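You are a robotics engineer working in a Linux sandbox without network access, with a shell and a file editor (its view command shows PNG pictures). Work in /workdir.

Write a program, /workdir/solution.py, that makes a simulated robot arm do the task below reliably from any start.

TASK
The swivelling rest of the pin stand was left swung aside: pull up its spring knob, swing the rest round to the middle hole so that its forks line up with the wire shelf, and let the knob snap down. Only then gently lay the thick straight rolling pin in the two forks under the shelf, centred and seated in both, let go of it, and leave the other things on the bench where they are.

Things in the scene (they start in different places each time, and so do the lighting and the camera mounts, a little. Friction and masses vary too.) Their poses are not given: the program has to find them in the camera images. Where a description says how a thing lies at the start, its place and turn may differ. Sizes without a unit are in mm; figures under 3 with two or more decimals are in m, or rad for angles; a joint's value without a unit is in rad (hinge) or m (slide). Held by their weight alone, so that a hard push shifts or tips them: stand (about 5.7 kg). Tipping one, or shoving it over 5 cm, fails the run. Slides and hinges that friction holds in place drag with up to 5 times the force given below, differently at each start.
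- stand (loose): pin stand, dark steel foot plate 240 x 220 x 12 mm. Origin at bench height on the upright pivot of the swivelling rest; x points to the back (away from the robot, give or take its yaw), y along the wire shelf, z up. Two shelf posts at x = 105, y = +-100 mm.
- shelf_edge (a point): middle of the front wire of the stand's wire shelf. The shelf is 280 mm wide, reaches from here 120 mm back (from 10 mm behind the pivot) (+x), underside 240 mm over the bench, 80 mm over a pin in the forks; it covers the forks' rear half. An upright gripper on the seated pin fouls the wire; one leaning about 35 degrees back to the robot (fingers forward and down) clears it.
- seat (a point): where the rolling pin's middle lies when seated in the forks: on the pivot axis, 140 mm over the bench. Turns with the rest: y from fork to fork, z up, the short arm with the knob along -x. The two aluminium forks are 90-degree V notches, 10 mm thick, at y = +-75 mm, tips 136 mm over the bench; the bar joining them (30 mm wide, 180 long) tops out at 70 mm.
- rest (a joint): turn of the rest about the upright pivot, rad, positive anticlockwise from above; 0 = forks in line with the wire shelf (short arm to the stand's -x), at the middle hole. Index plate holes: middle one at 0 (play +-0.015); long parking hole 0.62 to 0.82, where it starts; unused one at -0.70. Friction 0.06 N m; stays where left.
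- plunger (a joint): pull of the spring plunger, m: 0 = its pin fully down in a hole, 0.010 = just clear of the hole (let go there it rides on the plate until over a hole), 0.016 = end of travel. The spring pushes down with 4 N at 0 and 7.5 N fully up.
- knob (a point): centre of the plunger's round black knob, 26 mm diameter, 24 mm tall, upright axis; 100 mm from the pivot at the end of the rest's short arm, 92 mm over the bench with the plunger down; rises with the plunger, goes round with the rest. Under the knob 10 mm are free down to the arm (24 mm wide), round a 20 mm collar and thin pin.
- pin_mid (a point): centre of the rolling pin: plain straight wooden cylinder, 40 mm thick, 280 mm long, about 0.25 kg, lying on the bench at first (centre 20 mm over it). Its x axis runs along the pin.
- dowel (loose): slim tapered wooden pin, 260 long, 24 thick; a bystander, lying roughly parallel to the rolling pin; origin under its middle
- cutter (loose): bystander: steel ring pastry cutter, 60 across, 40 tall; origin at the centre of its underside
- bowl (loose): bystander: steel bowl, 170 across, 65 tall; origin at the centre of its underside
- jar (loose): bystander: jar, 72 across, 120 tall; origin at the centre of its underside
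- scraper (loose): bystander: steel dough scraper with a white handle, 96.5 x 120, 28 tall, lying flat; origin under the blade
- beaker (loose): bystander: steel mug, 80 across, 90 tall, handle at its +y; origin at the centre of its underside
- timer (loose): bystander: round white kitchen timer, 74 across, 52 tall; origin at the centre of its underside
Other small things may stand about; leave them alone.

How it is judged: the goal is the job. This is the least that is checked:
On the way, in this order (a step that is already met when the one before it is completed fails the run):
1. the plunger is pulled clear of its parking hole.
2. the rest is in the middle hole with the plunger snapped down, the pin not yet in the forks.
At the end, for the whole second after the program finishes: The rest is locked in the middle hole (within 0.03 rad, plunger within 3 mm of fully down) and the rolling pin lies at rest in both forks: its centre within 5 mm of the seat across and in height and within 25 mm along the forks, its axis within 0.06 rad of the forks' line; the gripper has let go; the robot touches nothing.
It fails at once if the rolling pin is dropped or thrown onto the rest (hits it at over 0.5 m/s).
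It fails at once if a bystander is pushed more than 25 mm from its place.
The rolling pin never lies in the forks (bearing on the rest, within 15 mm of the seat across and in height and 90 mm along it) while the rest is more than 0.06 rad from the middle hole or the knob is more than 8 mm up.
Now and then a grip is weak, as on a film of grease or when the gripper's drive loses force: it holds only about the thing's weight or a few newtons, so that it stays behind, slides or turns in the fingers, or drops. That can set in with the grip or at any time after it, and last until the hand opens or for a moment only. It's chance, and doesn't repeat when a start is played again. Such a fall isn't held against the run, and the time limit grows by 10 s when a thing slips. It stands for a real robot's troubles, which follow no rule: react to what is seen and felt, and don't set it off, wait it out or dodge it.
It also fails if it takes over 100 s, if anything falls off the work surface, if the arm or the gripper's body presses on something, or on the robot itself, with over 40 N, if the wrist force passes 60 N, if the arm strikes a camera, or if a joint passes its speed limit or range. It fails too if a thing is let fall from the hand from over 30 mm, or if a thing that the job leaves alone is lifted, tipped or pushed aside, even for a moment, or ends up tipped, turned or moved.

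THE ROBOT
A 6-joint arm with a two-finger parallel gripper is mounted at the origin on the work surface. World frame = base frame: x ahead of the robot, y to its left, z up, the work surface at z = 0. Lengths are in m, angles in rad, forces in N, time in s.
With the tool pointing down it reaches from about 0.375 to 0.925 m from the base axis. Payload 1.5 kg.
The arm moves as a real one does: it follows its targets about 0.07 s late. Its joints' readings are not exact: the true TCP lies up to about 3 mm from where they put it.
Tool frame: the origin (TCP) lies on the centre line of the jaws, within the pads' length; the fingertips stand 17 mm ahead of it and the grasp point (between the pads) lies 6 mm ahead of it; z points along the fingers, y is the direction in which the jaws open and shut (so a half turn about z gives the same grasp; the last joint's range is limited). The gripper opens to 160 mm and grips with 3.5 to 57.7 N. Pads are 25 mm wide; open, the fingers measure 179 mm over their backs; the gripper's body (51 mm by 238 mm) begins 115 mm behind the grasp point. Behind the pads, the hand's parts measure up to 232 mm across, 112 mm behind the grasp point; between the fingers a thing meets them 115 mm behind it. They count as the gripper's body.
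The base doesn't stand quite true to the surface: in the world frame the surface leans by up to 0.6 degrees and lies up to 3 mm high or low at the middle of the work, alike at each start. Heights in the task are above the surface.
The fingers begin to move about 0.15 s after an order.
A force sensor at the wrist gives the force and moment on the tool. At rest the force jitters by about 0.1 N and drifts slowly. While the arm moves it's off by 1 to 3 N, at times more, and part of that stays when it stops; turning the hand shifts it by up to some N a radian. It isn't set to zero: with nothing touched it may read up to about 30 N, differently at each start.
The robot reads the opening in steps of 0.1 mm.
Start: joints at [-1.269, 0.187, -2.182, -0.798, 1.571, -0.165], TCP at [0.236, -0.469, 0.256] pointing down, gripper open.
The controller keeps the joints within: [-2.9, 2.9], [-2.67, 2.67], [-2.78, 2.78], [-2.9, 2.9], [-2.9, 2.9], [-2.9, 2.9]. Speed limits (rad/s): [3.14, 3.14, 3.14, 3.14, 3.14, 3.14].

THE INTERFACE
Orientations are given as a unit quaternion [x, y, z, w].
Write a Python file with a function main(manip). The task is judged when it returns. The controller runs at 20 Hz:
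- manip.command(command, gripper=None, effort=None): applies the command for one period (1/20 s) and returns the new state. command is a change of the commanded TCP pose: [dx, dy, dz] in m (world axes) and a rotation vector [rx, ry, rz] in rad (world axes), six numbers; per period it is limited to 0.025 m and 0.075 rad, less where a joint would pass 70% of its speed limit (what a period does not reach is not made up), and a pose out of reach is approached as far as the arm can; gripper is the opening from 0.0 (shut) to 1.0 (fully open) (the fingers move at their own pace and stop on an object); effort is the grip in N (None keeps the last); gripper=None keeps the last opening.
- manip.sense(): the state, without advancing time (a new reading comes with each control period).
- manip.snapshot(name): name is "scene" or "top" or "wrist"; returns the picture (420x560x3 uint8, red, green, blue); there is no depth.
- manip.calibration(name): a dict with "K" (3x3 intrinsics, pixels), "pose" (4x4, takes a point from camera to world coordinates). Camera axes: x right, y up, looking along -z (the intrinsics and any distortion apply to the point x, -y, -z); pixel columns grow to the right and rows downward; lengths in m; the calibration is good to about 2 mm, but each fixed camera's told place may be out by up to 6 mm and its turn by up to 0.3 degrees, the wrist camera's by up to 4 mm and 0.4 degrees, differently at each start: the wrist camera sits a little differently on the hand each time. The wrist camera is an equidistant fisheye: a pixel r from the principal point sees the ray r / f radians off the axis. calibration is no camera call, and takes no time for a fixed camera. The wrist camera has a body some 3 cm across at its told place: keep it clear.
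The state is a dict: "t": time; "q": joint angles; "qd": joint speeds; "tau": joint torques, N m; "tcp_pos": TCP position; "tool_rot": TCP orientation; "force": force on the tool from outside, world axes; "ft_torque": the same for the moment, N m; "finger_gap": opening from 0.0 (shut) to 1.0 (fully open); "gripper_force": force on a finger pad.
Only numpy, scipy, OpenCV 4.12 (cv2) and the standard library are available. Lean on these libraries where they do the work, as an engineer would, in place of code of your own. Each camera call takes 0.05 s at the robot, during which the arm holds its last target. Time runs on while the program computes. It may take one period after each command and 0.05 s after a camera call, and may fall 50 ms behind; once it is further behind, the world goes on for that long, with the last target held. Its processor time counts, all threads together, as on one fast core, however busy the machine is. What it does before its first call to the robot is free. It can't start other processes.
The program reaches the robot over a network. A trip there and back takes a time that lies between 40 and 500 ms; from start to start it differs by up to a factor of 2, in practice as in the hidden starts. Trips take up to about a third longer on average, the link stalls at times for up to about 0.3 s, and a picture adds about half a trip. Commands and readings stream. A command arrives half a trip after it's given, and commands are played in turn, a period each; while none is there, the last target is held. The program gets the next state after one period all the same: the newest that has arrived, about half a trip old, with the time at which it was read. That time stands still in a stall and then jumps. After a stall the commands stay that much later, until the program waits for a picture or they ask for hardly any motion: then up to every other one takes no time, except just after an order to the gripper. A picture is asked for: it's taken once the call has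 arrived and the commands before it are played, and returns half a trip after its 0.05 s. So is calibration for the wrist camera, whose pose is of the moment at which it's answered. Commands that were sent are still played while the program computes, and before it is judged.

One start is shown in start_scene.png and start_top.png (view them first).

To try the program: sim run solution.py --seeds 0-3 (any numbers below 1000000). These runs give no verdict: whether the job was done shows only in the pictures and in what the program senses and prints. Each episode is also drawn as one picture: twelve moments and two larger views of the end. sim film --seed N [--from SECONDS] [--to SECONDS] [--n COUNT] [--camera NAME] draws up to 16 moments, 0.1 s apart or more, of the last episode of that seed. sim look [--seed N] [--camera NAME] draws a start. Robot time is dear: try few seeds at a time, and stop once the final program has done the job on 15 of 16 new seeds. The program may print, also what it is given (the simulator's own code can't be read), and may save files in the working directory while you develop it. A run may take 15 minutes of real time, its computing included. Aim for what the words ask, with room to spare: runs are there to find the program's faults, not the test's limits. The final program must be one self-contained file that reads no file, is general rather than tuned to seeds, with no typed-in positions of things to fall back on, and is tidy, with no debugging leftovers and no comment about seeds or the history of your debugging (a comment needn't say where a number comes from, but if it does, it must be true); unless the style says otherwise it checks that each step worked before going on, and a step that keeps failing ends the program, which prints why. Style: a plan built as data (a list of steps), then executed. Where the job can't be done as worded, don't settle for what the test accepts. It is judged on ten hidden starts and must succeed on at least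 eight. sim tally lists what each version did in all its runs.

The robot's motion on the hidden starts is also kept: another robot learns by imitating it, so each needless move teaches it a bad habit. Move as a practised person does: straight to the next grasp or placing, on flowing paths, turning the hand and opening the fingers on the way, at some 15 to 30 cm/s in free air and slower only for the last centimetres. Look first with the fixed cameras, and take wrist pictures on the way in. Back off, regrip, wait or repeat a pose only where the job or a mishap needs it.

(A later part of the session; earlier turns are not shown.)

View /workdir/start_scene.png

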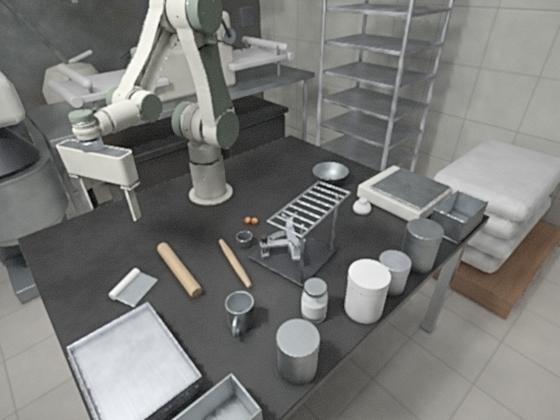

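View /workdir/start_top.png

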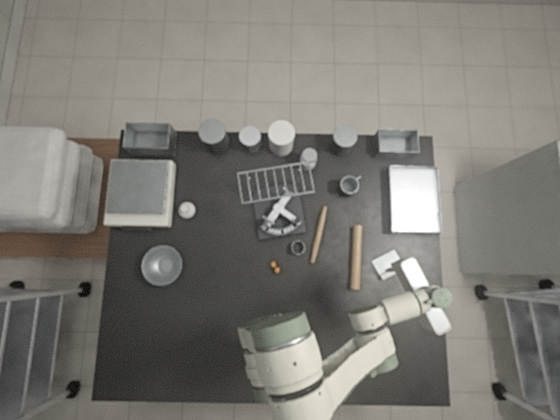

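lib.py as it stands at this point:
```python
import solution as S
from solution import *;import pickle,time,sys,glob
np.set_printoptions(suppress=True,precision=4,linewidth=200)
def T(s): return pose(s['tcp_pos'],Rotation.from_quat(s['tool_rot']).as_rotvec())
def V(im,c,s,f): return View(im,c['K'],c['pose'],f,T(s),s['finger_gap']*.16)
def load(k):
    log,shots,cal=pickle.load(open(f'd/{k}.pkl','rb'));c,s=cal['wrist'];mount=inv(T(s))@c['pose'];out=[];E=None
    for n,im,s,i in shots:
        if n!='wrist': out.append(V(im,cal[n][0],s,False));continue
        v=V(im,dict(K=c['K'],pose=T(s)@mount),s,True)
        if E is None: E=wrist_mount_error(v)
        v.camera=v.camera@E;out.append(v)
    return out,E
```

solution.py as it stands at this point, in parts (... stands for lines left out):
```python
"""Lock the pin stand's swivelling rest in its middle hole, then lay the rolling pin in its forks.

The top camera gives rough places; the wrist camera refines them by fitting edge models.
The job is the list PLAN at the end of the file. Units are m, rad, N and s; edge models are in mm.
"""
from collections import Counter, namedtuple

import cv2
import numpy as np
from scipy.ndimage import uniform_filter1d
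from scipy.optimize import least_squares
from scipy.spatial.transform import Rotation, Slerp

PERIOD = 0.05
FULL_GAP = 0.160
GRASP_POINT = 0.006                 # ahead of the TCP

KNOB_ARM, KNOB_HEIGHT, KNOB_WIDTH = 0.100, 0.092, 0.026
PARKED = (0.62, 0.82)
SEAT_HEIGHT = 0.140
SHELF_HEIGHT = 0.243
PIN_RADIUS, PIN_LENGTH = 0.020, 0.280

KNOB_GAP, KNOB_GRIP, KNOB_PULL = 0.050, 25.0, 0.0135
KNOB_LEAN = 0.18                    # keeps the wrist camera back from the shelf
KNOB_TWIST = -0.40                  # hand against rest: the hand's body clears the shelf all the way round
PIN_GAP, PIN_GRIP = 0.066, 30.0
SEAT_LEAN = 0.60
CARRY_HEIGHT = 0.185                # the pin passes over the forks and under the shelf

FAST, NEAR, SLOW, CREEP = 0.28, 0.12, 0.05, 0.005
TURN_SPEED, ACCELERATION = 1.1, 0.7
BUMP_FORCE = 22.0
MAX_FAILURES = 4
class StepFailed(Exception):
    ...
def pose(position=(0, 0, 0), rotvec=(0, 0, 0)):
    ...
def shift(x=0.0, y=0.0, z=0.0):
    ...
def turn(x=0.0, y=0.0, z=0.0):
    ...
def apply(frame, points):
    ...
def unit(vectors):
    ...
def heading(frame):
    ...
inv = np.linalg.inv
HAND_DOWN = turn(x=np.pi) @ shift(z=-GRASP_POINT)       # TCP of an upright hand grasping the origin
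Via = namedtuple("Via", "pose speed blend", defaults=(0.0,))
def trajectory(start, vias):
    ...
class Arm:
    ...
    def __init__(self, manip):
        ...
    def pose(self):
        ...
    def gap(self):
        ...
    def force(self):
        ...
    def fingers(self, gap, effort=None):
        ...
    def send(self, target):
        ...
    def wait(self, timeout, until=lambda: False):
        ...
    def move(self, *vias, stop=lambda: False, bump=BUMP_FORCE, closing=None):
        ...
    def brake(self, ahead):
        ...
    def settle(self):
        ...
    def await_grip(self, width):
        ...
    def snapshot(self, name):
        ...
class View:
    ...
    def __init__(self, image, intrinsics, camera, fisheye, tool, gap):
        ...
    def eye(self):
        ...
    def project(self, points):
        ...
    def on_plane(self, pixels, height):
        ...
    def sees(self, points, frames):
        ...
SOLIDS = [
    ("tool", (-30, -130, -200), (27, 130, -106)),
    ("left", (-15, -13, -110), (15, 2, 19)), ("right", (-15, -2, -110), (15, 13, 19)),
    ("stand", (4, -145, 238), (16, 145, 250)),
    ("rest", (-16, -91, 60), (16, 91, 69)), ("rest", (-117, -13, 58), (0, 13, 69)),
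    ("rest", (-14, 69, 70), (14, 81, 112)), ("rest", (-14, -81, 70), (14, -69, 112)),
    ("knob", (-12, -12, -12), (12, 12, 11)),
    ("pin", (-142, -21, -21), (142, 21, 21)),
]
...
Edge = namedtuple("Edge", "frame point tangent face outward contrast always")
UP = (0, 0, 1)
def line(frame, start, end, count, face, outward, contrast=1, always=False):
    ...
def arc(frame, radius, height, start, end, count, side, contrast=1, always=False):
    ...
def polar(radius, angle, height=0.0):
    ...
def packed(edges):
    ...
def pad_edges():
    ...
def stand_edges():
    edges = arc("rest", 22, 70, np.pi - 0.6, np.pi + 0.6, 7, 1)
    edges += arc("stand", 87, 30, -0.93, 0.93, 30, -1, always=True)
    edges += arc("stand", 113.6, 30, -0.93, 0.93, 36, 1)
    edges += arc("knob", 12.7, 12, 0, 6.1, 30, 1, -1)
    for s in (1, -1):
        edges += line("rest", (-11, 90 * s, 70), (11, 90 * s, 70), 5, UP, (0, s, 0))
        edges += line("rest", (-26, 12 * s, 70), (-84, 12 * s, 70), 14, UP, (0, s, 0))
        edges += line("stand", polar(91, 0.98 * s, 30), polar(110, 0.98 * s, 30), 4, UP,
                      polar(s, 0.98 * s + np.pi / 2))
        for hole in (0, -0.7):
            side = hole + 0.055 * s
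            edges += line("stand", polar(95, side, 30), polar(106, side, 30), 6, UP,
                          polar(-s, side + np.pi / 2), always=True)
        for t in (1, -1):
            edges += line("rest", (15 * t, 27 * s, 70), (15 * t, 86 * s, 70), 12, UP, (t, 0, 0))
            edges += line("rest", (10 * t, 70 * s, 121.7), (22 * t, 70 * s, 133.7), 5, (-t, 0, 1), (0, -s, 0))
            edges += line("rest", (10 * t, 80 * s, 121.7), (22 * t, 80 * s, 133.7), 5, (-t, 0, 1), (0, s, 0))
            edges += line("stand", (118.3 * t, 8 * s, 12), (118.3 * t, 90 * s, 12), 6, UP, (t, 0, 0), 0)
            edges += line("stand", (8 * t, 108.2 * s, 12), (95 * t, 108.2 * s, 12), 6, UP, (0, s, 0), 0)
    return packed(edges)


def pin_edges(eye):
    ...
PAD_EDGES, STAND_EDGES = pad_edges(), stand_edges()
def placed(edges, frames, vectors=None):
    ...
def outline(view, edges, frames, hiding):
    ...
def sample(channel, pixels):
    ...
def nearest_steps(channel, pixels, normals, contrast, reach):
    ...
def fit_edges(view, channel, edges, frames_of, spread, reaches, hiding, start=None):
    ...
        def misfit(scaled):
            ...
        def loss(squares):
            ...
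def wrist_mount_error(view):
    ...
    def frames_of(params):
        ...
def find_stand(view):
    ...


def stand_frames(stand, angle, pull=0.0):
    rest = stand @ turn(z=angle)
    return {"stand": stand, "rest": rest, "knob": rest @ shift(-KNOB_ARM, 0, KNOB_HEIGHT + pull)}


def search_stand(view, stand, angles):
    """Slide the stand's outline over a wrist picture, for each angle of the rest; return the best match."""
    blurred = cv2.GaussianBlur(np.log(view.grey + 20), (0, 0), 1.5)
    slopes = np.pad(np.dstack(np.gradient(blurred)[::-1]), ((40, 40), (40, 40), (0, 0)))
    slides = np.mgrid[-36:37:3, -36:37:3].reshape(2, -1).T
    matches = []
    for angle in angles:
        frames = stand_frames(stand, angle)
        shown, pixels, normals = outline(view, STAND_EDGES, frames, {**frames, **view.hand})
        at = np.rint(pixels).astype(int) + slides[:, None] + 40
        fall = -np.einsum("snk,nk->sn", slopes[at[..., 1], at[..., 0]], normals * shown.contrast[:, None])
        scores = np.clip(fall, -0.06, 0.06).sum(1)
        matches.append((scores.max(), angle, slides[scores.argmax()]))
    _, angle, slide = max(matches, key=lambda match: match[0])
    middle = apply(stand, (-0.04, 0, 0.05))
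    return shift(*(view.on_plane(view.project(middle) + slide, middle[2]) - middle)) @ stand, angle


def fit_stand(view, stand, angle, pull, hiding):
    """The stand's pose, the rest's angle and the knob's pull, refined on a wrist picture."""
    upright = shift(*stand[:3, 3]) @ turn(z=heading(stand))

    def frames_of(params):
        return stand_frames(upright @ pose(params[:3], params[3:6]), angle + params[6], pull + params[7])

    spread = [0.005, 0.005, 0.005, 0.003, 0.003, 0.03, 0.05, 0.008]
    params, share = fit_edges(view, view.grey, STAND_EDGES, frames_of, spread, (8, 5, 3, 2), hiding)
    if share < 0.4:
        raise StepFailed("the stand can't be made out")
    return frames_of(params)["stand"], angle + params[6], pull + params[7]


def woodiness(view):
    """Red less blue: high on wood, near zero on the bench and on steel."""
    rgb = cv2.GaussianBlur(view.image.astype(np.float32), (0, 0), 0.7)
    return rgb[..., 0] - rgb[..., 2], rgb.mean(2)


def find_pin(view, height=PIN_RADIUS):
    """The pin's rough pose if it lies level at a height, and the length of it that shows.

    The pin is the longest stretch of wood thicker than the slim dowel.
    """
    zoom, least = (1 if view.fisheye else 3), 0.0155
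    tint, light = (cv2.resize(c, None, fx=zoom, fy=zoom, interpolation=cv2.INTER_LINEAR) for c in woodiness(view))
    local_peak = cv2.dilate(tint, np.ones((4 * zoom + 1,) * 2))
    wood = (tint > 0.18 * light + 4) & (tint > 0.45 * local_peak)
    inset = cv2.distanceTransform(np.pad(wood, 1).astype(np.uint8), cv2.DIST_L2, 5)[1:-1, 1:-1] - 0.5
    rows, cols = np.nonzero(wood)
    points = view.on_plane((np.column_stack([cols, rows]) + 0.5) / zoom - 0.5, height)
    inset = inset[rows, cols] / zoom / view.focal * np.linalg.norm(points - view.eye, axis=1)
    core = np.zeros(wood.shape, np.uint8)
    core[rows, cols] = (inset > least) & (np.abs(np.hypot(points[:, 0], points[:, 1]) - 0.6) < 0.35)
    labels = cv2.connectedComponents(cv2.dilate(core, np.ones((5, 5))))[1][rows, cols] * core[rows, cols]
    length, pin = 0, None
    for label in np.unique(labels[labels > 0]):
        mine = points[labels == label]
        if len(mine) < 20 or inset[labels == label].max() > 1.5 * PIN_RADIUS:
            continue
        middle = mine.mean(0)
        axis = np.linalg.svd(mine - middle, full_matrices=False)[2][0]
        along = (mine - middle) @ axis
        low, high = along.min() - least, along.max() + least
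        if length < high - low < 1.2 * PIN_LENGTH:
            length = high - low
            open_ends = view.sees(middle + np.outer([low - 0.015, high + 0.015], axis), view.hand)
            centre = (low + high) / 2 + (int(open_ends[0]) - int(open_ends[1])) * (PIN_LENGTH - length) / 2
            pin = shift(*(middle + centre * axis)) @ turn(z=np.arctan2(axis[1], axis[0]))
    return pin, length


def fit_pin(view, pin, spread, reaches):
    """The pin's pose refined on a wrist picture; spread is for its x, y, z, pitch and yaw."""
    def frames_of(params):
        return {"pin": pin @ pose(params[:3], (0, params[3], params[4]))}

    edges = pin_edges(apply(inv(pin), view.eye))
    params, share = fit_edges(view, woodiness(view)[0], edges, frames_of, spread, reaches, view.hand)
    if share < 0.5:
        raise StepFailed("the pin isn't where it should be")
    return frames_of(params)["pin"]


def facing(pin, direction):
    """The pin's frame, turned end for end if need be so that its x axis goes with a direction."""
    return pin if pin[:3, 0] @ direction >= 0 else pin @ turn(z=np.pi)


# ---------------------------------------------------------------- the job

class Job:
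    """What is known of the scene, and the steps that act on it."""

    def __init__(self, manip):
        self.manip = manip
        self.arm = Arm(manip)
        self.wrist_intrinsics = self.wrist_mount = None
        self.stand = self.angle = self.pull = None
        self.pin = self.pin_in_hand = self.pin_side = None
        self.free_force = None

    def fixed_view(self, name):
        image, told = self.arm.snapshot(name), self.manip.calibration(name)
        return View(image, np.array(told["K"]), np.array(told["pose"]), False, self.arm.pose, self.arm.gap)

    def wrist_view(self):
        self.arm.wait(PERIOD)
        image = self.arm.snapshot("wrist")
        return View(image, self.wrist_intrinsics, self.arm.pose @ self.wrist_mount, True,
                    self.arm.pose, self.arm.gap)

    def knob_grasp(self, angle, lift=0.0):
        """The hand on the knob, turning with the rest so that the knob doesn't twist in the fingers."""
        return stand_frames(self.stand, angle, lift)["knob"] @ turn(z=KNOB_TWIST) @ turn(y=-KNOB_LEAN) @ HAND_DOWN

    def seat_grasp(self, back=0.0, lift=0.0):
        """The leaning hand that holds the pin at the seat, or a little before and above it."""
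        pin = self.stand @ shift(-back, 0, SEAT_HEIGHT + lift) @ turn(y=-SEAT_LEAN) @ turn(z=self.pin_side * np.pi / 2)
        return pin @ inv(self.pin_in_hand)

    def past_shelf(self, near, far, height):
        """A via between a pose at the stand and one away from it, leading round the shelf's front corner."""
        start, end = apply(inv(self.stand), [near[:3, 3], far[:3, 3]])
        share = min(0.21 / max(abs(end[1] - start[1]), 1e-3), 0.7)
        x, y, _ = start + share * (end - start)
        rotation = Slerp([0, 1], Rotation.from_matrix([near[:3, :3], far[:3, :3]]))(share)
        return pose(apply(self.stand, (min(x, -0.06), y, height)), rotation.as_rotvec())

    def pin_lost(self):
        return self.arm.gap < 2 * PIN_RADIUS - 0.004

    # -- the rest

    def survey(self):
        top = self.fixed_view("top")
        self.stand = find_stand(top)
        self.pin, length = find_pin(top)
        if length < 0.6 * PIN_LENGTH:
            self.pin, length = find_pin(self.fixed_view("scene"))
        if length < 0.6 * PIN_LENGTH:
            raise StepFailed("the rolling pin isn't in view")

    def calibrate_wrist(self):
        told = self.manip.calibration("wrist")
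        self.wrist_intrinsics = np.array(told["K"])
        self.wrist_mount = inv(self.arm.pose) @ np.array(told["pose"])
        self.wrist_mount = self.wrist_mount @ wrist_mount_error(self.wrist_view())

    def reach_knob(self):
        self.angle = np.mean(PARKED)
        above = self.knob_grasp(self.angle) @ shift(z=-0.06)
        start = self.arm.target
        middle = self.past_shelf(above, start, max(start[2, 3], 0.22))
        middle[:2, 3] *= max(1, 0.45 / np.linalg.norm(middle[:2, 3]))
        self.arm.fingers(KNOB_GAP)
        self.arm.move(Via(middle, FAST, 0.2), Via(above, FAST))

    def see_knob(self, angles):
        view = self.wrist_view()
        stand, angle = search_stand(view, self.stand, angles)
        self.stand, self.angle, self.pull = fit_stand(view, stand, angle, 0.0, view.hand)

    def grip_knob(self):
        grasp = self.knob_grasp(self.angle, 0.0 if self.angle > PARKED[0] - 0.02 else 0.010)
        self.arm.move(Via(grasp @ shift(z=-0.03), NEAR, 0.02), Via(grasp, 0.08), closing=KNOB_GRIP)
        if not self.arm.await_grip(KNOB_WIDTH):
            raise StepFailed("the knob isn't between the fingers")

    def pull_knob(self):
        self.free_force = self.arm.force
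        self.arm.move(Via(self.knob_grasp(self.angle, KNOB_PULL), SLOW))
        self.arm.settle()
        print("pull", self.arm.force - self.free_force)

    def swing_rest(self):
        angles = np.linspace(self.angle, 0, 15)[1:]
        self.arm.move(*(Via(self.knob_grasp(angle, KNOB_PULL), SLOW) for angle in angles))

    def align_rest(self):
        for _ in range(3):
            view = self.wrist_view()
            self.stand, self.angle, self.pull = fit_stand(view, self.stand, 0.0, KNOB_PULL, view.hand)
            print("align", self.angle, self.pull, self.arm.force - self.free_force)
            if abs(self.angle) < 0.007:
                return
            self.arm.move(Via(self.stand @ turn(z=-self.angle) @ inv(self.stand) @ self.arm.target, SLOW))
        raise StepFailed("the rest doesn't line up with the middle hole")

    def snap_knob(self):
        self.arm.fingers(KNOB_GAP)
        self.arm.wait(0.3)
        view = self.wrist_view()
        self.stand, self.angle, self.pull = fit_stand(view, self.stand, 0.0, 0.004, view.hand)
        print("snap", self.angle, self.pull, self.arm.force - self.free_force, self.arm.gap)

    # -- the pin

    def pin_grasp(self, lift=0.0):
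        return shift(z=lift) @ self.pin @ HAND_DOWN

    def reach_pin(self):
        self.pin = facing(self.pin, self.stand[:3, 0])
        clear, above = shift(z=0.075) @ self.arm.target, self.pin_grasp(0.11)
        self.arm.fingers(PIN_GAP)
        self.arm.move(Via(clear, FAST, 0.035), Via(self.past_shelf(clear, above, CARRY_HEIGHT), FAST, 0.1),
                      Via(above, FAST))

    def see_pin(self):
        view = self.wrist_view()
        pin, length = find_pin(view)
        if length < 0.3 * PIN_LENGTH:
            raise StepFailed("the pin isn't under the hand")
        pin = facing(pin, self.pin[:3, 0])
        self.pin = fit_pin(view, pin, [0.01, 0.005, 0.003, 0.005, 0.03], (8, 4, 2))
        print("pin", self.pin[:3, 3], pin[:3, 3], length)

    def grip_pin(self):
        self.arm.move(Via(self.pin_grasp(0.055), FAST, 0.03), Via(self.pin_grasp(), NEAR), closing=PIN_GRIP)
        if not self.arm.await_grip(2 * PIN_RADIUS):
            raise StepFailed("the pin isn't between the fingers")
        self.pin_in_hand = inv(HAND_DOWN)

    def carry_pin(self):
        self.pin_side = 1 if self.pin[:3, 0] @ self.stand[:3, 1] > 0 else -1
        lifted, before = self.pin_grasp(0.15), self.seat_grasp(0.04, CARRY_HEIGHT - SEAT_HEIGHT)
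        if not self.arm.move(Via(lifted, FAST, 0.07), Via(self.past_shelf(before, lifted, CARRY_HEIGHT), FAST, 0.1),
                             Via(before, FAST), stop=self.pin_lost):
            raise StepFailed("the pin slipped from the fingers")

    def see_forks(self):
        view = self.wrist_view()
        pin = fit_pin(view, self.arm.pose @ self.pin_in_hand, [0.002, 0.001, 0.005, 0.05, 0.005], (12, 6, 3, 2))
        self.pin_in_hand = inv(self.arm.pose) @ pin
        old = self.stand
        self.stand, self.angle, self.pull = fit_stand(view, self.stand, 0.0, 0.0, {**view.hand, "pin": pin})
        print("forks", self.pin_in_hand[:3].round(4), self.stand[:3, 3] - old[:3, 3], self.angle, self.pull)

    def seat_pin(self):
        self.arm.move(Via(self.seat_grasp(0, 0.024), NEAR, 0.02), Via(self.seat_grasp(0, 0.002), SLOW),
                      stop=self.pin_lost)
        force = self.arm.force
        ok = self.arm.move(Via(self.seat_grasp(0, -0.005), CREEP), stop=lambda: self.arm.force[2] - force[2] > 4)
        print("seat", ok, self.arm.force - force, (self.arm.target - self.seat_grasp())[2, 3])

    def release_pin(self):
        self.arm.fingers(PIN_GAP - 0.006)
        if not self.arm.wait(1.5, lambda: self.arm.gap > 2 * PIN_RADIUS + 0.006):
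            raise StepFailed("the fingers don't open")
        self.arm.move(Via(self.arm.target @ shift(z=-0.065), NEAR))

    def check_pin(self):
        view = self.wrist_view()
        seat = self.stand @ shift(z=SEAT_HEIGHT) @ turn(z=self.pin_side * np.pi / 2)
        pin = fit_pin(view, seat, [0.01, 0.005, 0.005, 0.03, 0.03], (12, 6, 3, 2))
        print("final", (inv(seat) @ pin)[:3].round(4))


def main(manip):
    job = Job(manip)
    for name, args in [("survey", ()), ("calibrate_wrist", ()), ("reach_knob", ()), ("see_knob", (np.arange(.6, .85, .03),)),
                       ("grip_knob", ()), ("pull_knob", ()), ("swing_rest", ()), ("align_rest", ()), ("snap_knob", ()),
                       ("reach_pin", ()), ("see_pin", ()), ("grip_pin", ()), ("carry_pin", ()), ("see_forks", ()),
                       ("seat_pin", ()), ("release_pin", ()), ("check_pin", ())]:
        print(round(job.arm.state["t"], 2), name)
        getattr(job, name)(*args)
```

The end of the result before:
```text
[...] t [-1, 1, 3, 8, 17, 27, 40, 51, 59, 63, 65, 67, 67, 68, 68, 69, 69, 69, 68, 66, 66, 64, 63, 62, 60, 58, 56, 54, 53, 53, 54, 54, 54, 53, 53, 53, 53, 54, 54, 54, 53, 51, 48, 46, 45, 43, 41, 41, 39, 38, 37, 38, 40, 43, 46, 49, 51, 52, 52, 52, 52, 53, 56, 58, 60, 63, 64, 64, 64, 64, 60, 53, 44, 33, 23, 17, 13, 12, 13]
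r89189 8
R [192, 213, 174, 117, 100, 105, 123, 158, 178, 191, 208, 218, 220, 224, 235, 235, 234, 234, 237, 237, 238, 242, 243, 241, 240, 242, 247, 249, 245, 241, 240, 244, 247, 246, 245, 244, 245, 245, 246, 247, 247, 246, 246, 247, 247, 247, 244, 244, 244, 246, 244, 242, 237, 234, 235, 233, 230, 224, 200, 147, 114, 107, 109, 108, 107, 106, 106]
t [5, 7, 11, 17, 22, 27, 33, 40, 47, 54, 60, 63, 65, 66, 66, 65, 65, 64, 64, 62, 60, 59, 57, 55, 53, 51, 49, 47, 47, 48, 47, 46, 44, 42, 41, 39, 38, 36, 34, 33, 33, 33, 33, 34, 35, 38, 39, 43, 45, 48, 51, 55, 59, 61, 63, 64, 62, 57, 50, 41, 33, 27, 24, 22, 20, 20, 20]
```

```bash
cd /workdir; python3 - <<'E'
s=open('solution.py').read()
a=s.index('def woodiness(view):')
s=s[:a]+'''def woodiness(view):
    """Red less blue: high on wood, near zero on the bench and on steel, but blurred."""
    return cv2.GaussianBlur(view.image[..., 0].astype(np.float32) - view.image[..., 2], (0, 0), 0.7)


def find_pin(view):
    """The pin's rough pose if it lies on the bench, and the length of it that shows.

    The pin is the longest stretch of wood that is thicker than the slim dowel.
    """
    zoom, least = (1 if view.fisheye else 3), 0.016
    tint, light = (cv2.resize(channel, None, fx=zoom, fy=zoom) for channel in (woodiness(view), view.grey))
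    wood = (tint > np.minimum(0.18 * light + 4, 26)) & (tint > 0.45 * cv2.dilate(tint, np.ones((11, 11))))
    wood = cv2.morphologyEx(wood.astype(np.uint8), cv2.MORPH_CLOSE, cv2.getStructuringElement(cv2.MORPH_ELLIPSE, (9, 9)))
    inset = cv2.distanceTransform(np.pad(wood, 1), cv2.DIST_L2, 5)[1:-1, 1:-1] - 0.5
    rows, cols = np.nonzero(inset > 3)
    points = view.on_plane((np.column_stack([cols, rows]) + 0.5) / zoom - 0.5, PIN_RADIUS)
    inset = inset[rows, cols] / zoom / view.focal * np.linalg.norm(points - view.eye, axis=1)
    core = np.zeros_like(wood)
    core[rows, cols] = (inset > least) & (np.abs(np.hypot(points[:, 0], points[:, 1]) - 0.6) < 0.4)
    labels = cv2.connectedComponents(cv2.dilate(core, np.ones((5, 5))))[1][rows, cols] * core[rows, cols]
    pin, length = None, 0
    for label in np.unique(labels[labels > 0]):
        mine = points[labels == label]
        if len(mine) < 20 or not 0.9 < np.percentile(inset[labels == label], 90) / PIN_RADIUS < 1.6:
            continue
        middle = mine.mean(0)
        axis = np.linalg.svd(mine - middle, full_matrices=False)[2][0]
        along = (mine - middle) @ axis
        low, high = along.min() - least, along.max() + least
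        if length < high - low < 1.4 * PIN_LENGTH:
            length, missing = high - low, max(PIN_LENGTH - high + low, 0)
            free_ends = view.sees(middle + np.outer([low - 0.015, high + 0.015], axis), view.hand).astype(int)
            pin = pin_frame(middle + (low + high + (free_ends[0] - free_ends[1]) * missing) / 2 * axis, axis)
    return pin, length


def triangulate_pin(sightings):
    """The pin's pose at any height, from (view, pin, length) sightings that each show both its ends."""
    normal, offset = np.zeros((2, 3, 3)), np.zeros((2, 3, 1))
    for view, pin, length in sightings:
        ends = apply(facing(pin, sightings[0][1][:3, 0]), [(-length / 2, 0, 0), (length / 2, 0, 0)])
        rays = unit(ends - view.eye)
        across = np.eye(3) - rays[:, :, None] * rays[:, None, :]
        normal, offset = normal + across, offset + across @ view.eye[:, None]
    ends = np.linalg.solve(normal, offset)[..., 0]
    return pin_frame(ends.mean(0), ends[1] - ends[0])


def fit_pin(view, pin, spread, reaches=(12, 6)):
    """The pin's pose refined on a wrist picture, or None if it isn't there.

    spread is for its x, y, z, pitch and yaw. Colour finds the outline; the sharper red channel places it.
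    """
    def frames_of(params):
        return {"pin": pin @ pose(params[:3], (0, params[3], params[4]))}

    def edges(params):
        return pin_edges(apply(inv(frames_of(params)["pin"]), view.eye))

    params = np.zeros(5)
    tint, red = woodiness(view), cv2.GaussianBlur(view.image[..., 0].astype(np.float32), (0, 0), 0.6)
    params, _ = fit_edges(view, tint, edges(params), frames_of, spread, reaches, view.hand)
    params, share = fit_edges(view, red, edges(params), frames_of, spread, (3, 2), view.hand, params)
    fitted = frames_of(params)["pin"]
    axis = apply(fitted, np.outer(np.linspace(-0.45, 0.45, 40), (PIN_LENGTH, 0, 0)))
    wooden = sample(tint, view.project(axis)[None])[0][view.sees(axis, view.hand)] > 12
    return fitted if share > 0.35 and wooden.size and wooden.mean() > 0.75 else None


def pin_frame(centre, axis):
    """A frame with x along the pin and y level."""
    axis = unit(axis)
    return shift(*centre) @ turn(z=np.arctan2(axis[1], axis[0])) @ turn(y=-np.arcsin(axis[2]))


def facing(pin, direction):
    """The pin's frame, turned end for end if need be so that its x axis goes with a direction."""
    return pin if pin[:3, 0] @ direction >= 0 else pin @ turn(z=np.pi)


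# ---------------------------------------------------------------- choosing a grasp

def box_points(low, high, counts):
    return np.stack(np.meshgrid(*map(np.linspace, low, high, counts)), axis=-1).reshape(-1, 3) / 1000


# The hand, open for the pin: fingers, body and camera, in the tool frame.
HAND_POINTS = np.vstack([box_points((-13, 29, -106), (13, 40, 17), (3, 2, 20)),
                         box_points((-13, -40, -106), (13, -29, 17), (3, 2, 20)),
                         box_points((-26, -119, -200), (26, 119, -106), (3, 25, 12)),
                         box_points((58, -3, -196), (88, 28, -166), (3, 3, 3))])
# The locked stand as boxes in its own frame, with the bench under it.
OBSTACLES = np.array([((-2000, -2000, -500), (2000, 2000, -3)), ((-123, -113, 0), (123, 113, 15)),
                      ((-117, -98, 0), (-45, 98, 33)), ((-18, -93, 0), (18, 93, 73)),
                      ((-118, -15, 0), (0, 15, 73)), ((-116, -16, 0), (-84, 16, 107)),
                      ((-33, 67, 0), (33, 83, 139)), ((-33, -83, 0), (33, -67, 139)),
                      ((95, 90, 0), (115, 110, 250)), ((95, -110, 0), (115, -90, 250)),
                      ((0, -150, 232), (140, 150, 256))]) / 1000


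def hand_is_clear(tool, stand):
    points = apply(inv(stand) @ tool, HAND_POINTS)[:, None]
    return not ((points > OBSTACLES[:, 0]) & (points < OBSTACLES[:, 1])).all(2).any()


def choose_grasp(pin, stand):
    """The pin's frame rolled to suit the hand, and the grasp in that frame: as central and upright as is clear."""
    for along in (0, 0.025, -0.025, 0.045, -0.045):
        for roll in (0, 0.3, -0.3, 0.6, -0.6, 0.8, -0.8):
            rolled, grasp = pin @ turn(x=roll), shift(x=along) @ HAND_DOWN
            if all(hand_is_clear(rolled @ grasp @ shift(z=-back), stand) for back in np.linspace(0, LOOK_BACK, 6)):
                return rolled, grasp
    raise StepFailed("the pin lies where the hand can't get at it")


# ---------------------------------------------------------------- the job

class Job:
    """What is known of the scene, and the steps that act on it."""

    def __init__(self, manip):
        self.manip = manip
        self.arm = Arm(manip)
        self.wrist_intrinsics = self.wrist_mount = None
        self.stand = self.pin = None        # poses in the world
        self.angle = np.mean(PARKED)        # of the rest
        self.pull = 0.0                     # of the knob
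        self.grasp = None                   # the tool in the pin's frame
        self.pin_side = None                # whether the pin's x goes with the stand's y or against it
        self.pin_seated = False
        self.unloaded = None                # the force read with nothing in the hand

    def fixed_view(self, name):
        image, told = self.arm.snapshot(name), self.manip.calibration(name)
        return View(image, np.array(told["K"]), np.array(told["pose"]), False, self.arm.pose, self.arm.gap)

    def wrist_view(self):
        self.arm.wait(PERIOD)
        image = self.arm.snapshot("wrist")
        return View(image, self.wrist_intrinsics, self.arm.pose @ self.wrist_mount, True,
                    self.arm.pose, self.arm.gap)

    def past_shelf(self, near, far, height):
        """A waypoint between a pose at the stand and one away from it, leading round the shelf's front corner."""
        start, end = apply(inv(self.stand), [near[:3, 3], far[:3, 3]])
        share = min(0.21 / max(abs(end[1] - start[1]), 1e-3), 0.7)
        x, y, _ = start + share * (end - start)
        rotation = Slerp([0, 1], Rotation.from_matrix([near[:3, :3], far[:3, :3]]))(share)
        return pose(apply(self.stand, (min(x, -0.06), y, height)), rotation.as_rotvec())

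    def open_fingers(self, gap):
        self.arm.fingers(gap)
        if not self.arm.wait(1.5, lambda: self.arm.gap > gap - 0.012):
            raise StepFailed("the fingers don't open")

    def survey(self):
        top = self.fixed_view("top")
        self.stand = find_stand(top)
        self.pin, length = find_pin(top)
        if length < 0.7 * PIN_LENGTH:
            self.pin, length = max((self.pin, length), find_pin(self.fixed_view("scene")), key=lambda seen: seen[1])
        if length < 0.4 * PIN_LENGTH:
            raise StepFailed("the rolling pin isn't in view")

    def calibrate_wrist(self):
        told = self.manip.calibration("wrist")
        self.arm.state = self.manip.sense()
        self.wrist_intrinsics = np.array(told["K"])
        self.wrist_mount = inv(self.arm.pose) @ np.array(told["pose"])
        self.wrist_mount = self.wrist_mount @ wrist_mount_error(self.wrist_view())

    # -- the rest

    def knob_grasp(self, pull=0.0):
        return stand_frames(self.stand, self.angle, pull)["knob"] @ turn(z=KNOB_TWIST) @ turn(y=-KNOB_LEAN) @ HAND_DOWN

    def swung(self, angle):
        """The hand carried round the pivot to an angle of the rest, so that the knob doesn't twist in it."""
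        return self.stand @ turn(z=angle - self.angle) @ inv(self.stand) @ self.arm.target

    def measure_stand(self, view, angle, pull):
        self.stand, self.angle, self.pull = fit_stand(view, self.stand, angle, pull, view.hand)

    def rest_locked(self):
        return abs(self.angle) < 0.025 and self.pull < 0.005

    def reach_knob(self):
        start, above = self.arm.target, self.knob_grasp() @ shift(z=-0.06)
        self.arm.fingers(KNOB_GAP)
        self.arm.move(Via(self.past_shelf(above, start, 0.22), FAST, 0.2), Via(above, FAST))

    def see_knob(self, yaws=(0.0,), angles=np.linspace(*PARKED, 7)):
        view = self.wrist_view()
        self.stand, angle = search_stand(view, self.stand, yaws, angles)
        self.measure_stand(view, angle, 0.003)

    def grip_knob(self):
        grasp = self.knob_grasp(KNOB_CLEAR if self.pull > 0.005 and self.angle < PARKED[0] else 0.0)
        self.unloaded = self.arm.force
        self.arm.move(Via(grasp @ shift(z=-0.03), NEAR, 0.02), Via(grasp, 0.08), closing=KNOB_GRIP)
        if not self.arm.await_grip(KNOB_WIDTH):
            raise StepFailed("the knob isn't between the fingers")

    def pull_knob(self):
        self.arm.move(Via(self.knob_grasp(KNOB_PULL), SLOW))
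        self.measure_stand(self.wrist_view(), self.angle, KNOB_CLEAR)
        if self.pull < 0.008 or self.arm.force[2] - self.unloaded[2] > -3:
            raise StepFailed("the knob stayed behind")

    def swing_rest(self):
        """Slowly while the plunger could drop back into the parking hole, watching for the spring's pull to go."""
        loaded, edge = self.arm.force[2], self.swung(PARKED[0] - 0.05)[:3, 3]
        onward = self.swung(0)[:3, 3] - edge

        def dropped_back():
            return self.arm.force[2] > loaded + 4.5 and (self.arm.pose[:3, 3] - edge) @ onward < 0

        angles = np.linspace(self.angle, -SWING_LAG, 15)[1:]
        vias = (Via(self.swung(angle), 0.04 if angle > PARKED[0] - 0.1 else 0.08) for angle in angles)
        if not self.arm.move(*vias, stop=dropped_back, bump=18):
            raise StepFailed("the knob slipped from the fingers")

    def align_rest(self):
        for _ in range(4):
            self.measure_stand(self.wrist_view(), 0.0, KNOB_CLEAR)
            if abs(self.angle) < 0.008 or self.rest_locked():
                return
            self.arm.move(Via(self.swung(0), SLOW))
        raise StepFailed("the rest doesn't line up with the middle hole")

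    def snap_knob(self):
        self.arm.fingers(KNOB_GAP)
        self.arm.wait(0.25)
        self.measure_stand(self.wrist_view(), 0.0, KNOB_CLEAR / 2)
        if self.arm.gap < KNOB_WIDTH + 0.006 or not self.rest_locked():
            raise StepFailed("the knob didn't snap down")

    def leave_knob(self):
        """After a mishap: let go and look again, allowing for any turn of the rest and some of the stand."""
        self.open_fingers(KNOB_GAP)
        rise = self.knob_grasp()[2, 3] + 0.06 - self.arm.target[2, 3]
        self.arm.move(Via(shift(z=rise) @ self.arm.target, NEAR))
        self.see_knob(np.linspace(-0.15, 0.15, 5), np.arange(-0.12, PARKED[1] + 0.03, 0.04))

    # -- the pin

    def pin_grasp(self, back=0.0):
        return self.pin @ self.grasp @ shift(z=-back)

    def seat(self):
        """The seated pin's frame, rolled as the leaning hand holds it."""
        return self.stand @ shift(z=SEAT_HEIGHT) @ turn(y=-SEAT_LEAN) @ turn(z=self.pin_side * np.pi / 2)

    def seat_grasp(self, back=0.0, lift=0.0):
        return shift(*(self.stand[:3, :3] @ (-back, 0, lift))) @ self.seat() @ self.grasp

    def pin_lost(self):
        return self.arm.gap < 2 * PIN_RADIUS - 0.004

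    def at_stand(self, frame):
        return bool((np.abs(apply(inv(self.stand), frame[:3, 3])[:2]) < (0.25, 0.15)).all())

    def travel(self, first, last, stop=lambda: False):
        """Move by way of one pose to another, round the shelf if just one of the two is at the stand."""
        vias = [Via(first, FAST, 0.07), Via(last, FAST)]
        if self.at_stand(first) != self.at_stand(last):
            near, far = (first, last) if self.at_stand(first) else (last, first)
            vias.insert(1, Via(self.past_shelf(near, far, CARRY_HEIGHT), FAST, 0.1))
        return self.arm.move(*vias, stop=stop)

    def raised(self, height):
        """The hand drawn back along its fingers until it is at least so high."""
        tool = self.arm.target
        return tool @ shift(z=min(tool[2, 3] - height, 0) / -tool[2, 2])

    def plan_grasp(self, pin):
        pin = facing(pin, (self.stand @ turn(z=KNOB_TWIST))[:3, 0])
        self.pin, self.grasp = choose_grasp(pin_frame(pin[:3, 3], pin[:3, 0]), self.stand)

    def reach_pin(self):
        self.plan_grasp(self.pin)
        self.arm.fingers(PIN_GAP)
        self.travel(self.raised(0.175), self.pin_grasp(LOOK_BACK))

    def see_pin(self):
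        view = self.wrist_view()
        if self.pin[2, 3] < 2 * PIN_RADIUS:
            pin, length = find_pin(view)
            pin = fit_pin(view, pin, [0.01, 0.005, 0.004, 0.02, 0.03]) if length > 0.4 * PIN_LENGTH else None
        else:
            pin = fit_pin(view, self.pin, [0.02, 0.01, 0.01, 0.06, 0.06], (24, 12, 6))
        if pin is None or np.linalg.norm(pin[:3, 3] - self.pin[:3, 3]) > 0.1:
            raise StepFailed("the pin isn't under the hand")
        self.plan_grasp(pin)

    def grip_pin(self):
        self.arm.move(Via(self.pin_grasp(0.055), FAST, 0.03), Via(self.pin_grasp(), NEAR), bump=12, closing=PIN_GRIP)
        if not self.arm.await_grip(2 * PIN_RADIUS):
            raise StepFailed("the pin isn't between the fingers")

    def carry_pin(self):
        self.pin_side = 1 if self.pin[:3, 0] @ self.stand[:3, 1] > 0 else -1
        lifted = shift(z=max(0.17 - self.pin[2, 3], 0.025)) @ self.arm.target
        if not self.travel(lifted, self.seat_grasp(0.04, CARRY_HEIGHT - SEAT_HEIGHT), self.pin_lost):
            raise StepFailed("the pin slipped from the fingers")

    def see_forks(self):
        """Measure how the pin sits in the fingers, and where the forks are for the hand as it is now turned."""
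        view = self.wrist_view()
        expected = self.arm.pose @ inv(self.grasp)
        for pitch in (0, 0.25, -0.25):
            pin = None if self.pin_lost() else fit_pin(view, expected @ turn(y=pitch), [0.01, 0.001, 0.005, 0.08, 0.005])
            if pin is not None:
                break
        else:
            raise StepFailed("the pin has slipped in the fingers")
        self.grasp = inv(pin) @ self.arm.pose
        self.stand = fit_stand(view, self.stand, 0.0, 0.0, {**view.hand, "pin": pin}, locked=True)[0]
        if not hand_is_clear(self.seat_grasp(), self.stand):
            raise StepFailed("the pin has turned too far in the fingers")

    def seat_pin(self):
        """Lower the pin until the forks bear it."""
        carrying, seated = self.arm.force[2], self.seat_grasp()[2, 3]

        def borne():
            return self.arm.force[2] > carrying + 3.5 and self.arm.pose[2, 3] < seated + 0.005

        self.arm.move(Via(self.seat_grasp(0, 0.024), NEAR, 0.02), Via(self.seat_grasp(0, 0.002), SLOW),
                      Via(self.seat_grasp(0, -0.006), CREEP), stop=lambda: borne() or self.pin_lost(), bump=15)
        if self.pin_lost():
            raise StepFailed("the pin slipped from the fingers")
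        if not self.arm.wait(0.6, borne):
            raise StepFailed("the pin didn't meet the forks")

    def release_pin(self):
        self.open_fingers(PIN_GAP)
        self.arm.move(Via(self.arm.target @ shift(z=-0.06), 0.18))

    def check_pin(self):
        seat = self.stand @ shift(z=SEAT_HEIGHT) @ turn(z=self.pin_side * np.pi / 2)
        pin = fit_pin(self.wrist_view(), seat, [0.02, 0.005, 0.005, 0.03, 0.03])
        off = np.full((3, 4), np.inf) if pin is None else np.abs(inv(seat) @ pin)[:3]
        self.pin_seated = bool((off[:, 3] < (0.015, 0.007, 0.007)).all() and off[1:, 0].max() < 0.05)
        if not self.pin_seated:
            raise StepFailed("the pin doesn't lie centred in the forks")

    def abandon_grasp(self):
        """After a miss: open the fingers and go back up to look again."""
        self.open_fingers(PIN_GAP)
        self.arm.move(Via(self.pin_grasp(LOOK_BACK), NEAR))

    def recover_pin(self):
        """After a mishap with the pin: put it back if it is still held, then find where it has come to rest."""
        self.arm.settle()
        if abs(self.arm.gap - 2 * PIN_RADIUS) < 0.004:
            self.grasp = HAND_DOWN
            self.travel(self.raised(CARRY_HEIGHT), self.pin_grasp(0.15), self.pin_lost)
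            self.arm.fingers(0, 8.0)
            self.arm.move(Via(self.pin_grasp(0.002), 0.08), stop=self.pin_lost)
        self.open_fingers(PIN_GAP)
        self.arm.move(Via(self.raised(0.21), 0.18))
        if self.at_stand(self.arm.target) and self.pin_side:
            with suppress(StepFailed):
                return self.check_pin()
        self.pin = self.resting_pin()

    def resting_pin(self):
        earlier = None
        for _ in range(8):
            pin = self.sight_pin()
            if pin is not None and earlier is not None and np.linalg.norm(pin[:3, 3] - earlier[:3, 3]) < 0.008:
                return pin
            earlier = pin
        raise StepFailed("the pin can't be found lying still")

    def sight_pin(self):
        """The pin's pose: on the bench from any one camera, or on the stand from both fixed ones."""
        sightings = []
        for name in ("scene", "top", "wrist"):
            view = self.wrist_view() if name == "wrist" else self.fixed_view(name)
            pin, length = find_pin(view)
            if length > 0.8 * PIN_LENGTH:
                sightings.append((view, pin, length))
                ends = apply(inv(self.stand) @ pin, np.outer(np.linspace(-0.5, 0.5, 9), (length, 0, 0)))
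                if (np.abs(ends[:, :2]).max(1) > 0.16).all():
                    return pin
        if len(sightings) > 1:
            return triangulate_pin(sightings)
        if self.at_stand(self.arm.target):
            aside = self.stand @ shift(-0.06, -0.26, 0.24) @ turn(z=KNOB_TWIST) @ HAND_DOWN
            self.arm.move(Via(self.raised(0.24), FAST, 0.05), Via(aside, FAST))
            return None
        return sightings[0][1] if sightings else None


# A step is skipped once done(job) holds. If it fails, recover(job) runs and the plan resumes at the
# step named by resume, or at the same one.
Step = namedtuple("Step", "name act recover resume done", defaults=(None, None, lambda job: False))
KNOB_STEP = dict(recover=Job.leave_knob, resume="grip the knob", done=Job.rest_locked)
PIN_STEP = dict(recover=Job.recover_pin, resume="reach for the pin", done=lambda job: job.pin_seated)

PLAN = [
    Step("find the stand and the pin", Job.survey),
    Step("calibrate the wrist camera", Job.calibrate_wrist),
    Step("reach for the knob", Job.reach_knob),
    Step("look at the knob", Job.see_knob, **KNOB_STEP),
    Step("grip the knob", Job.grip_knob, **KNOB_STEP),
    Step("pull the knob up", Job.pull_knob, **KNOB_STEP),
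    Step("swing the rest round", Job.swing_rest, **KNOB_STEP),
    Step("line up with the middle hole", Job.align_rest, **KNOB_STEP),
    Step("let the knob snap down", Job.snap_knob, Job.leave_knob, "grip the knob"),
    Step("reach for the pin", Job.reach_pin, **PIN_STEP),
    Step("look at the pin", Job.see_pin, **PIN_STEP),
    Step("grip the pin", Job.grip_pin, Job.abandon_grasp, "look at the pin", PIN_STEP["done"]),
    Step("carry the pin to the stand", Job.carry_pin, **PIN_STEP),
    Step("look at the forks", Job.see_forks, **PIN_STEP),
    Step("lay the pin in the forks", Job.seat_pin, **PIN_STEP),
    Step("let go of the pin", Job.release_pin, **PIN_STEP),
    Step("check the pin", Job.check_pin, **PIN_STEP),
]


def main(manip):
    job, failures = Job(manip), Counter()
    names = [step.name for step in PLAN]
    index, recovering = 0, False
    while index < len(PLAN):
        step = PLAN[index]
        try:
            if recovering:
                if step.recover:
                    step.recover(job)
                index, recovering = names.index(step.resume or step.name), False
                continue
            if not step.done(job):
                step.act(job)
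            index += 1
        except StepFailed as reason:
            failures[step.name] += 1
            print(f"{job.arm.state['t']:.1f} s, {step.name}: {reason}")
            if failures[step.name] >= MAX_FAILURES:
                print(f"Giving up: '{step.name}' keeps failing.")
                return
            recovering = True
    print("Done: the rest is locked and the pin lies in its forks.")
'''
s=s.replace("from collections import Counter, namedtuple\n","from collections import Counter, namedtuple\nfrom contextlib import suppress\nfrom itertools import product\n")
s=s.replace("PARKED = (0.62, 0.82)\n","KNOB_CLEAR = 0.010                  # the pull at which the plunger leaves a hole\nPARKED = (0.62, 0.82)\n")
s=s.replace("PIN_GAP, PIN_GRIP = 0.066, 30.0\n","SWING_LAG = 0.006                   # by which friction holds the rest back behind the hand\nPIN_GAP, PIN_GRIP = 0.058, 30.0\nLOOK_BACK = 0.11                    # from the pin, where the wrist camera sees all of it\n")
s=s.replace('''def search_stand(view, stand, angles):
    """Slide the stand's outline over a wrist picture, for each angle of the rest; return the best match."""''','''def search_stand(view, stand, yaws, angles):
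    """Slide the stand's outline over a wrist picture for each turn of it and of the rest; return the best match."""''')
s=s.replace('''    for angle in angles:
        frames = stand_frames(stand, angle)''','''    for yaw, angle in product(yaws, angles):
        frames = stand_frames(stand @ turn(z=yaw), angle)''')
s=s.replace("(scores.max(), angle, slides","(scores.max(), yaw, angle, slides").replace("_, angle, slide = max","_, yaw, angle, slide = max").replace("- middle)) @ stand, angle","- middle)) @ stand @ turn(z=yaw), angle")
s=s.replace("def fit_stand(view, stand, angle, pull, hiding):","def fit_stand(view, stand, angle, pull, hiding, locked=False):")
s=s.replace("spread = [0.005, 0.005, 0.005, 0.003, 0.003, 0.03, 0.05, 0.008]","spread = [0.005, 0.005, 0.005, 0.003, 0.003, 0.03] + ([0.002, 0.0002] if locked else [0.05, 0.008])")
s=s.replace('''        for hole in (0, -0.7):
            side = hole + 0.055 * s
''','''        for side in (0.055 * s, -0.7 + 0.055 * s, 0.72 + 0.14 * s):
''')
open('solution.py','w').write(s)
E
python3 - <<'E'
from lib import *
for k in('r96913','r89189'):
    vs,E=load(k);st=find_stand(vs[0]);print(k,E[:3,3])
    st,a=search_stand(vs[2],st,[0],np.linspace(.62,.82,7));st,a,p=fit_stand(vs[2],st,a,.003,vs[2].hand);print(st[:3,3],heading(st),a,p)
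    for v in vs[3:6]:
        for p0 in(0.,.005,.012):
            s2,a,p=fit_stand(v,st,0,p0,v.hand);print('  ',s2[:3,3],round(heading(s2),4),round(a,4),round(p,4))
    pin,l=find_pin(vs[6]);f=fit_pin(vs[6],pin,[0.01, 0.005, 0.004, 0.02, 0.03]);print(pin[:3,3],l,f[:3,3],f[2,0],find_pin(vs[0])[0][:3,3])
v=vs[7];f=fit_pin(v,v.hand['tool']@inv(HAND_DOWN),[0.01, 0.001, 0.005, 0.08, 0.005]);print((inv(v.hand['tool'])@f)[:3])
s3=fit_stand(v,s2,0,0,{**v.hand,'pin':f},True)[0];print(s3[:3,3],heading(s3))
v=vs[8];seat=s3@shift(z=.14)@turn(z=np.pi/2);f=fit_pin(v,seat,[0.02, 0.005, 0.005, 0.03, 0.03]);print((inv(seat)@f)[:3])
s4=fit_stand(v,s2,0,0,{**v.hand,'pin':f},True)[0];print(s4[:3,3],heading(s4),(inv(s4)@f)[:3,3])
# parking hole edge residuals
for k in('r96913','r89189'):
    vs,E=load(k);st=find_stand(vs[0]);st,a=search_stand(vs[2],st,[0],np.linspace(.62,.82,7));st,a,p=fit_stand(vs[2],st,a,.003,vs[2].hand)
    v=vs[4];s2,a,p=fit_stand(v,st,0,.01,v.hand)
    an=np.arange(-1.05,1.05,.002);P=apply(s2,np.array([polar(.1,x,.03) for x in an]));g=sample(v.grey,v.project(P)[None])[0];d=np.gradient(g)
    print([(round(an[i],3),round(float(d[i]),1)) for i in range(1,len(d)-1) if abs(d[i])>4 and abs(d[i])>=abs(d[i-1]) and abs(d[i])>abs(d[i+1])])
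E
```

```text
r96913 [-0.0005  0.0012 -0.0007]
[ 0.6378  0.1528 -0.0041] -0.08197514749879647 0.7809509261476216 -0.0051809745412173215
   [ 0.6384  0.1528 -0.0036] -0.0817 0.0072 0.0123
   [ 0.6384  0.1529 -0.0035] -0.0814 0.008 0.0125
   [ 0.6383  0.1529 -0.0035] -0.0815 0.0076 0.012
   [ 0.6384  0.153  -0.0034] -0.0804 0.0013 0.012
   [ 0.6385  0.1529 -0.0035] -0.081 0.0017 0.0117
   [ 0.6384  0.153  -0.0037] -0.0807 0.0011 0.0127
   [ 0.6382  0.1527 -0.0035] -0.0808 0.0049 -0.0021
   [ 0.6383  0.1527 -0.0035] -0.0803 0.0041 -0.0019
   [ 0.6382  0.1527 -0.0035] -0.0801 0.0043 -0.0017
[ 0.4463 -0.2096  0.02  ] 0.2358499974816306 [ 0.4461 -0.21    0.0199] 0.0048033031260176495 [ 0.4239 -0.1989  0.02  ]
r89189 [ 0.0034  0.0006 -0.0003]
[ 0.5617  0.2834 -0.0048] 0.33769912869848867 0.682265134518188 -0.002456379967886343
   [ 0.5623  0.2838 -0.0035] 0.3379 0.0061 0.0147
   [ 0.5623  0.2839 -0.0034] 0.3376 0.0053 0.0135
   [ 0.5623  0.2838 -0.0035] 0.3375 0.0065 0.0149
   [ 0.5623  0.284  -0.0035] 0.3393 -0.0002 0.0146
   [ 0.5623  0.284  -0.0035] 0.3378 0.0012 0.0137
   [ 0.5623  0.284  -0.0035] 0.339 0.0001 0.0152
   [ 0.5621  0.2837 -0.0036] 0.3406 -0.0017 0.001
   [ 0.5621  0.2838 -0.0037] 0.3399 -0.0018 0.0007
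   [ 0.5621  0.2838 -0.0036] 0.3396 -0.001 0.0005
[ 0.4667 -0.3394  0.02  ] 0.29462854747005524 [ 0.4664 -0.3371  0.0197] 0.006058663130257398 [ 0.4605 -0.3295  0.02  ]
[[ 0.9981  0.0001 -0.0622 -0.0018]
 [ 0.0001 -1.     -0.     -0.0006]
 [-0.0622 -0.     -0.9981  0.0073]]
[ 0.5636  0.2806 -0.008 ] 0.3238378694598917
[[ 0.9999 -0.011   0.0003  0.0013]
 [ 0.011   0.9999  0.     -0.0058]
 [-0.0003  0.      1.     -0.0052]]
[ 0.5628  0.281  -0.0079] 0.32898162095242944 [0.0063 0.0002 0.1348]
[(np.float64(-0.98), 13.5), (np.float64(-0.762), -17.6), (np.float64(-0.754), -21.5), (np.float64(-0.666), 6.0), (np.float64(-0.658), 15.6), (np.float64(-0.648), 19.2), (np.float64(-0.466), -5.4), (np.float64(-0.458), -7.6), (np.float64(-0.444), 8.5), (np.float64(-0.422), -8.6), (np.float64(-0.416), -10.7), (np.float64(-0.31), -4.8), (np.float64(-0.266), -5.6), (np.float64(-0.258), -7.1), (np.float64(-0.25), -5.3), (np.float64(-0.224), 7.0), (np.float64(-0.22), 7.5), (np.float64(-0.198), -5.6), (np.float64(-0.028), 4.3), (np.float64(0.018), 4.7), (np.float64(0.058), 4.1), (np.float64(0.076), -7.7), (np.float64(0.094), 8.0), (np.float64(0.102), 6.8), (np.float64(0.118), -4.0), (np.float64(0.204), -5.7), (np.float64(0.224), 15.9), (np.float64(0.244), -13.6), (np.float64(0.39), 8.4), (np.float64(0.552), -11.3), (np.float64(0.56), -17.8), (np.float64(0.86), 12.4), (np.float64(0.868), 15.4), (np.float64(0.876), 8.2), (np.float64(0.974), -14.5), (np.float64(0.982), -13.6)]
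[(np.float64(-0.98), 12.0), (np.float64(-0.76), -19.8), (np.float64(-0.752), -18.7), (np.float64(-0.656), 17.5), (np.float64(-0.646), 20.4), (np.float64(-0.458), -12.0), (np.float64(-0.352), -5.4), (np.float64(-0.342), -9.6), (np.float64(-0.334), -8.5), (np.float64(0.062), -4.8), (np.float64(0.078), 9.8), (np.float64(0.086), 8.5), (np.float64(0.21), -6.1), (np.float64(0.228), 10.6), (np.float64(0.38), -7.0), (np.float64(0.394), 10.0), (np.float64(0.554), -15.5), (np.float64(0.564), -11.7), (np.float64(0.864), 15.9), (np.float64(0.888), -4.2), (np.float64(0.97), -9.6), (np.float64(0.978), -14.6)]
```

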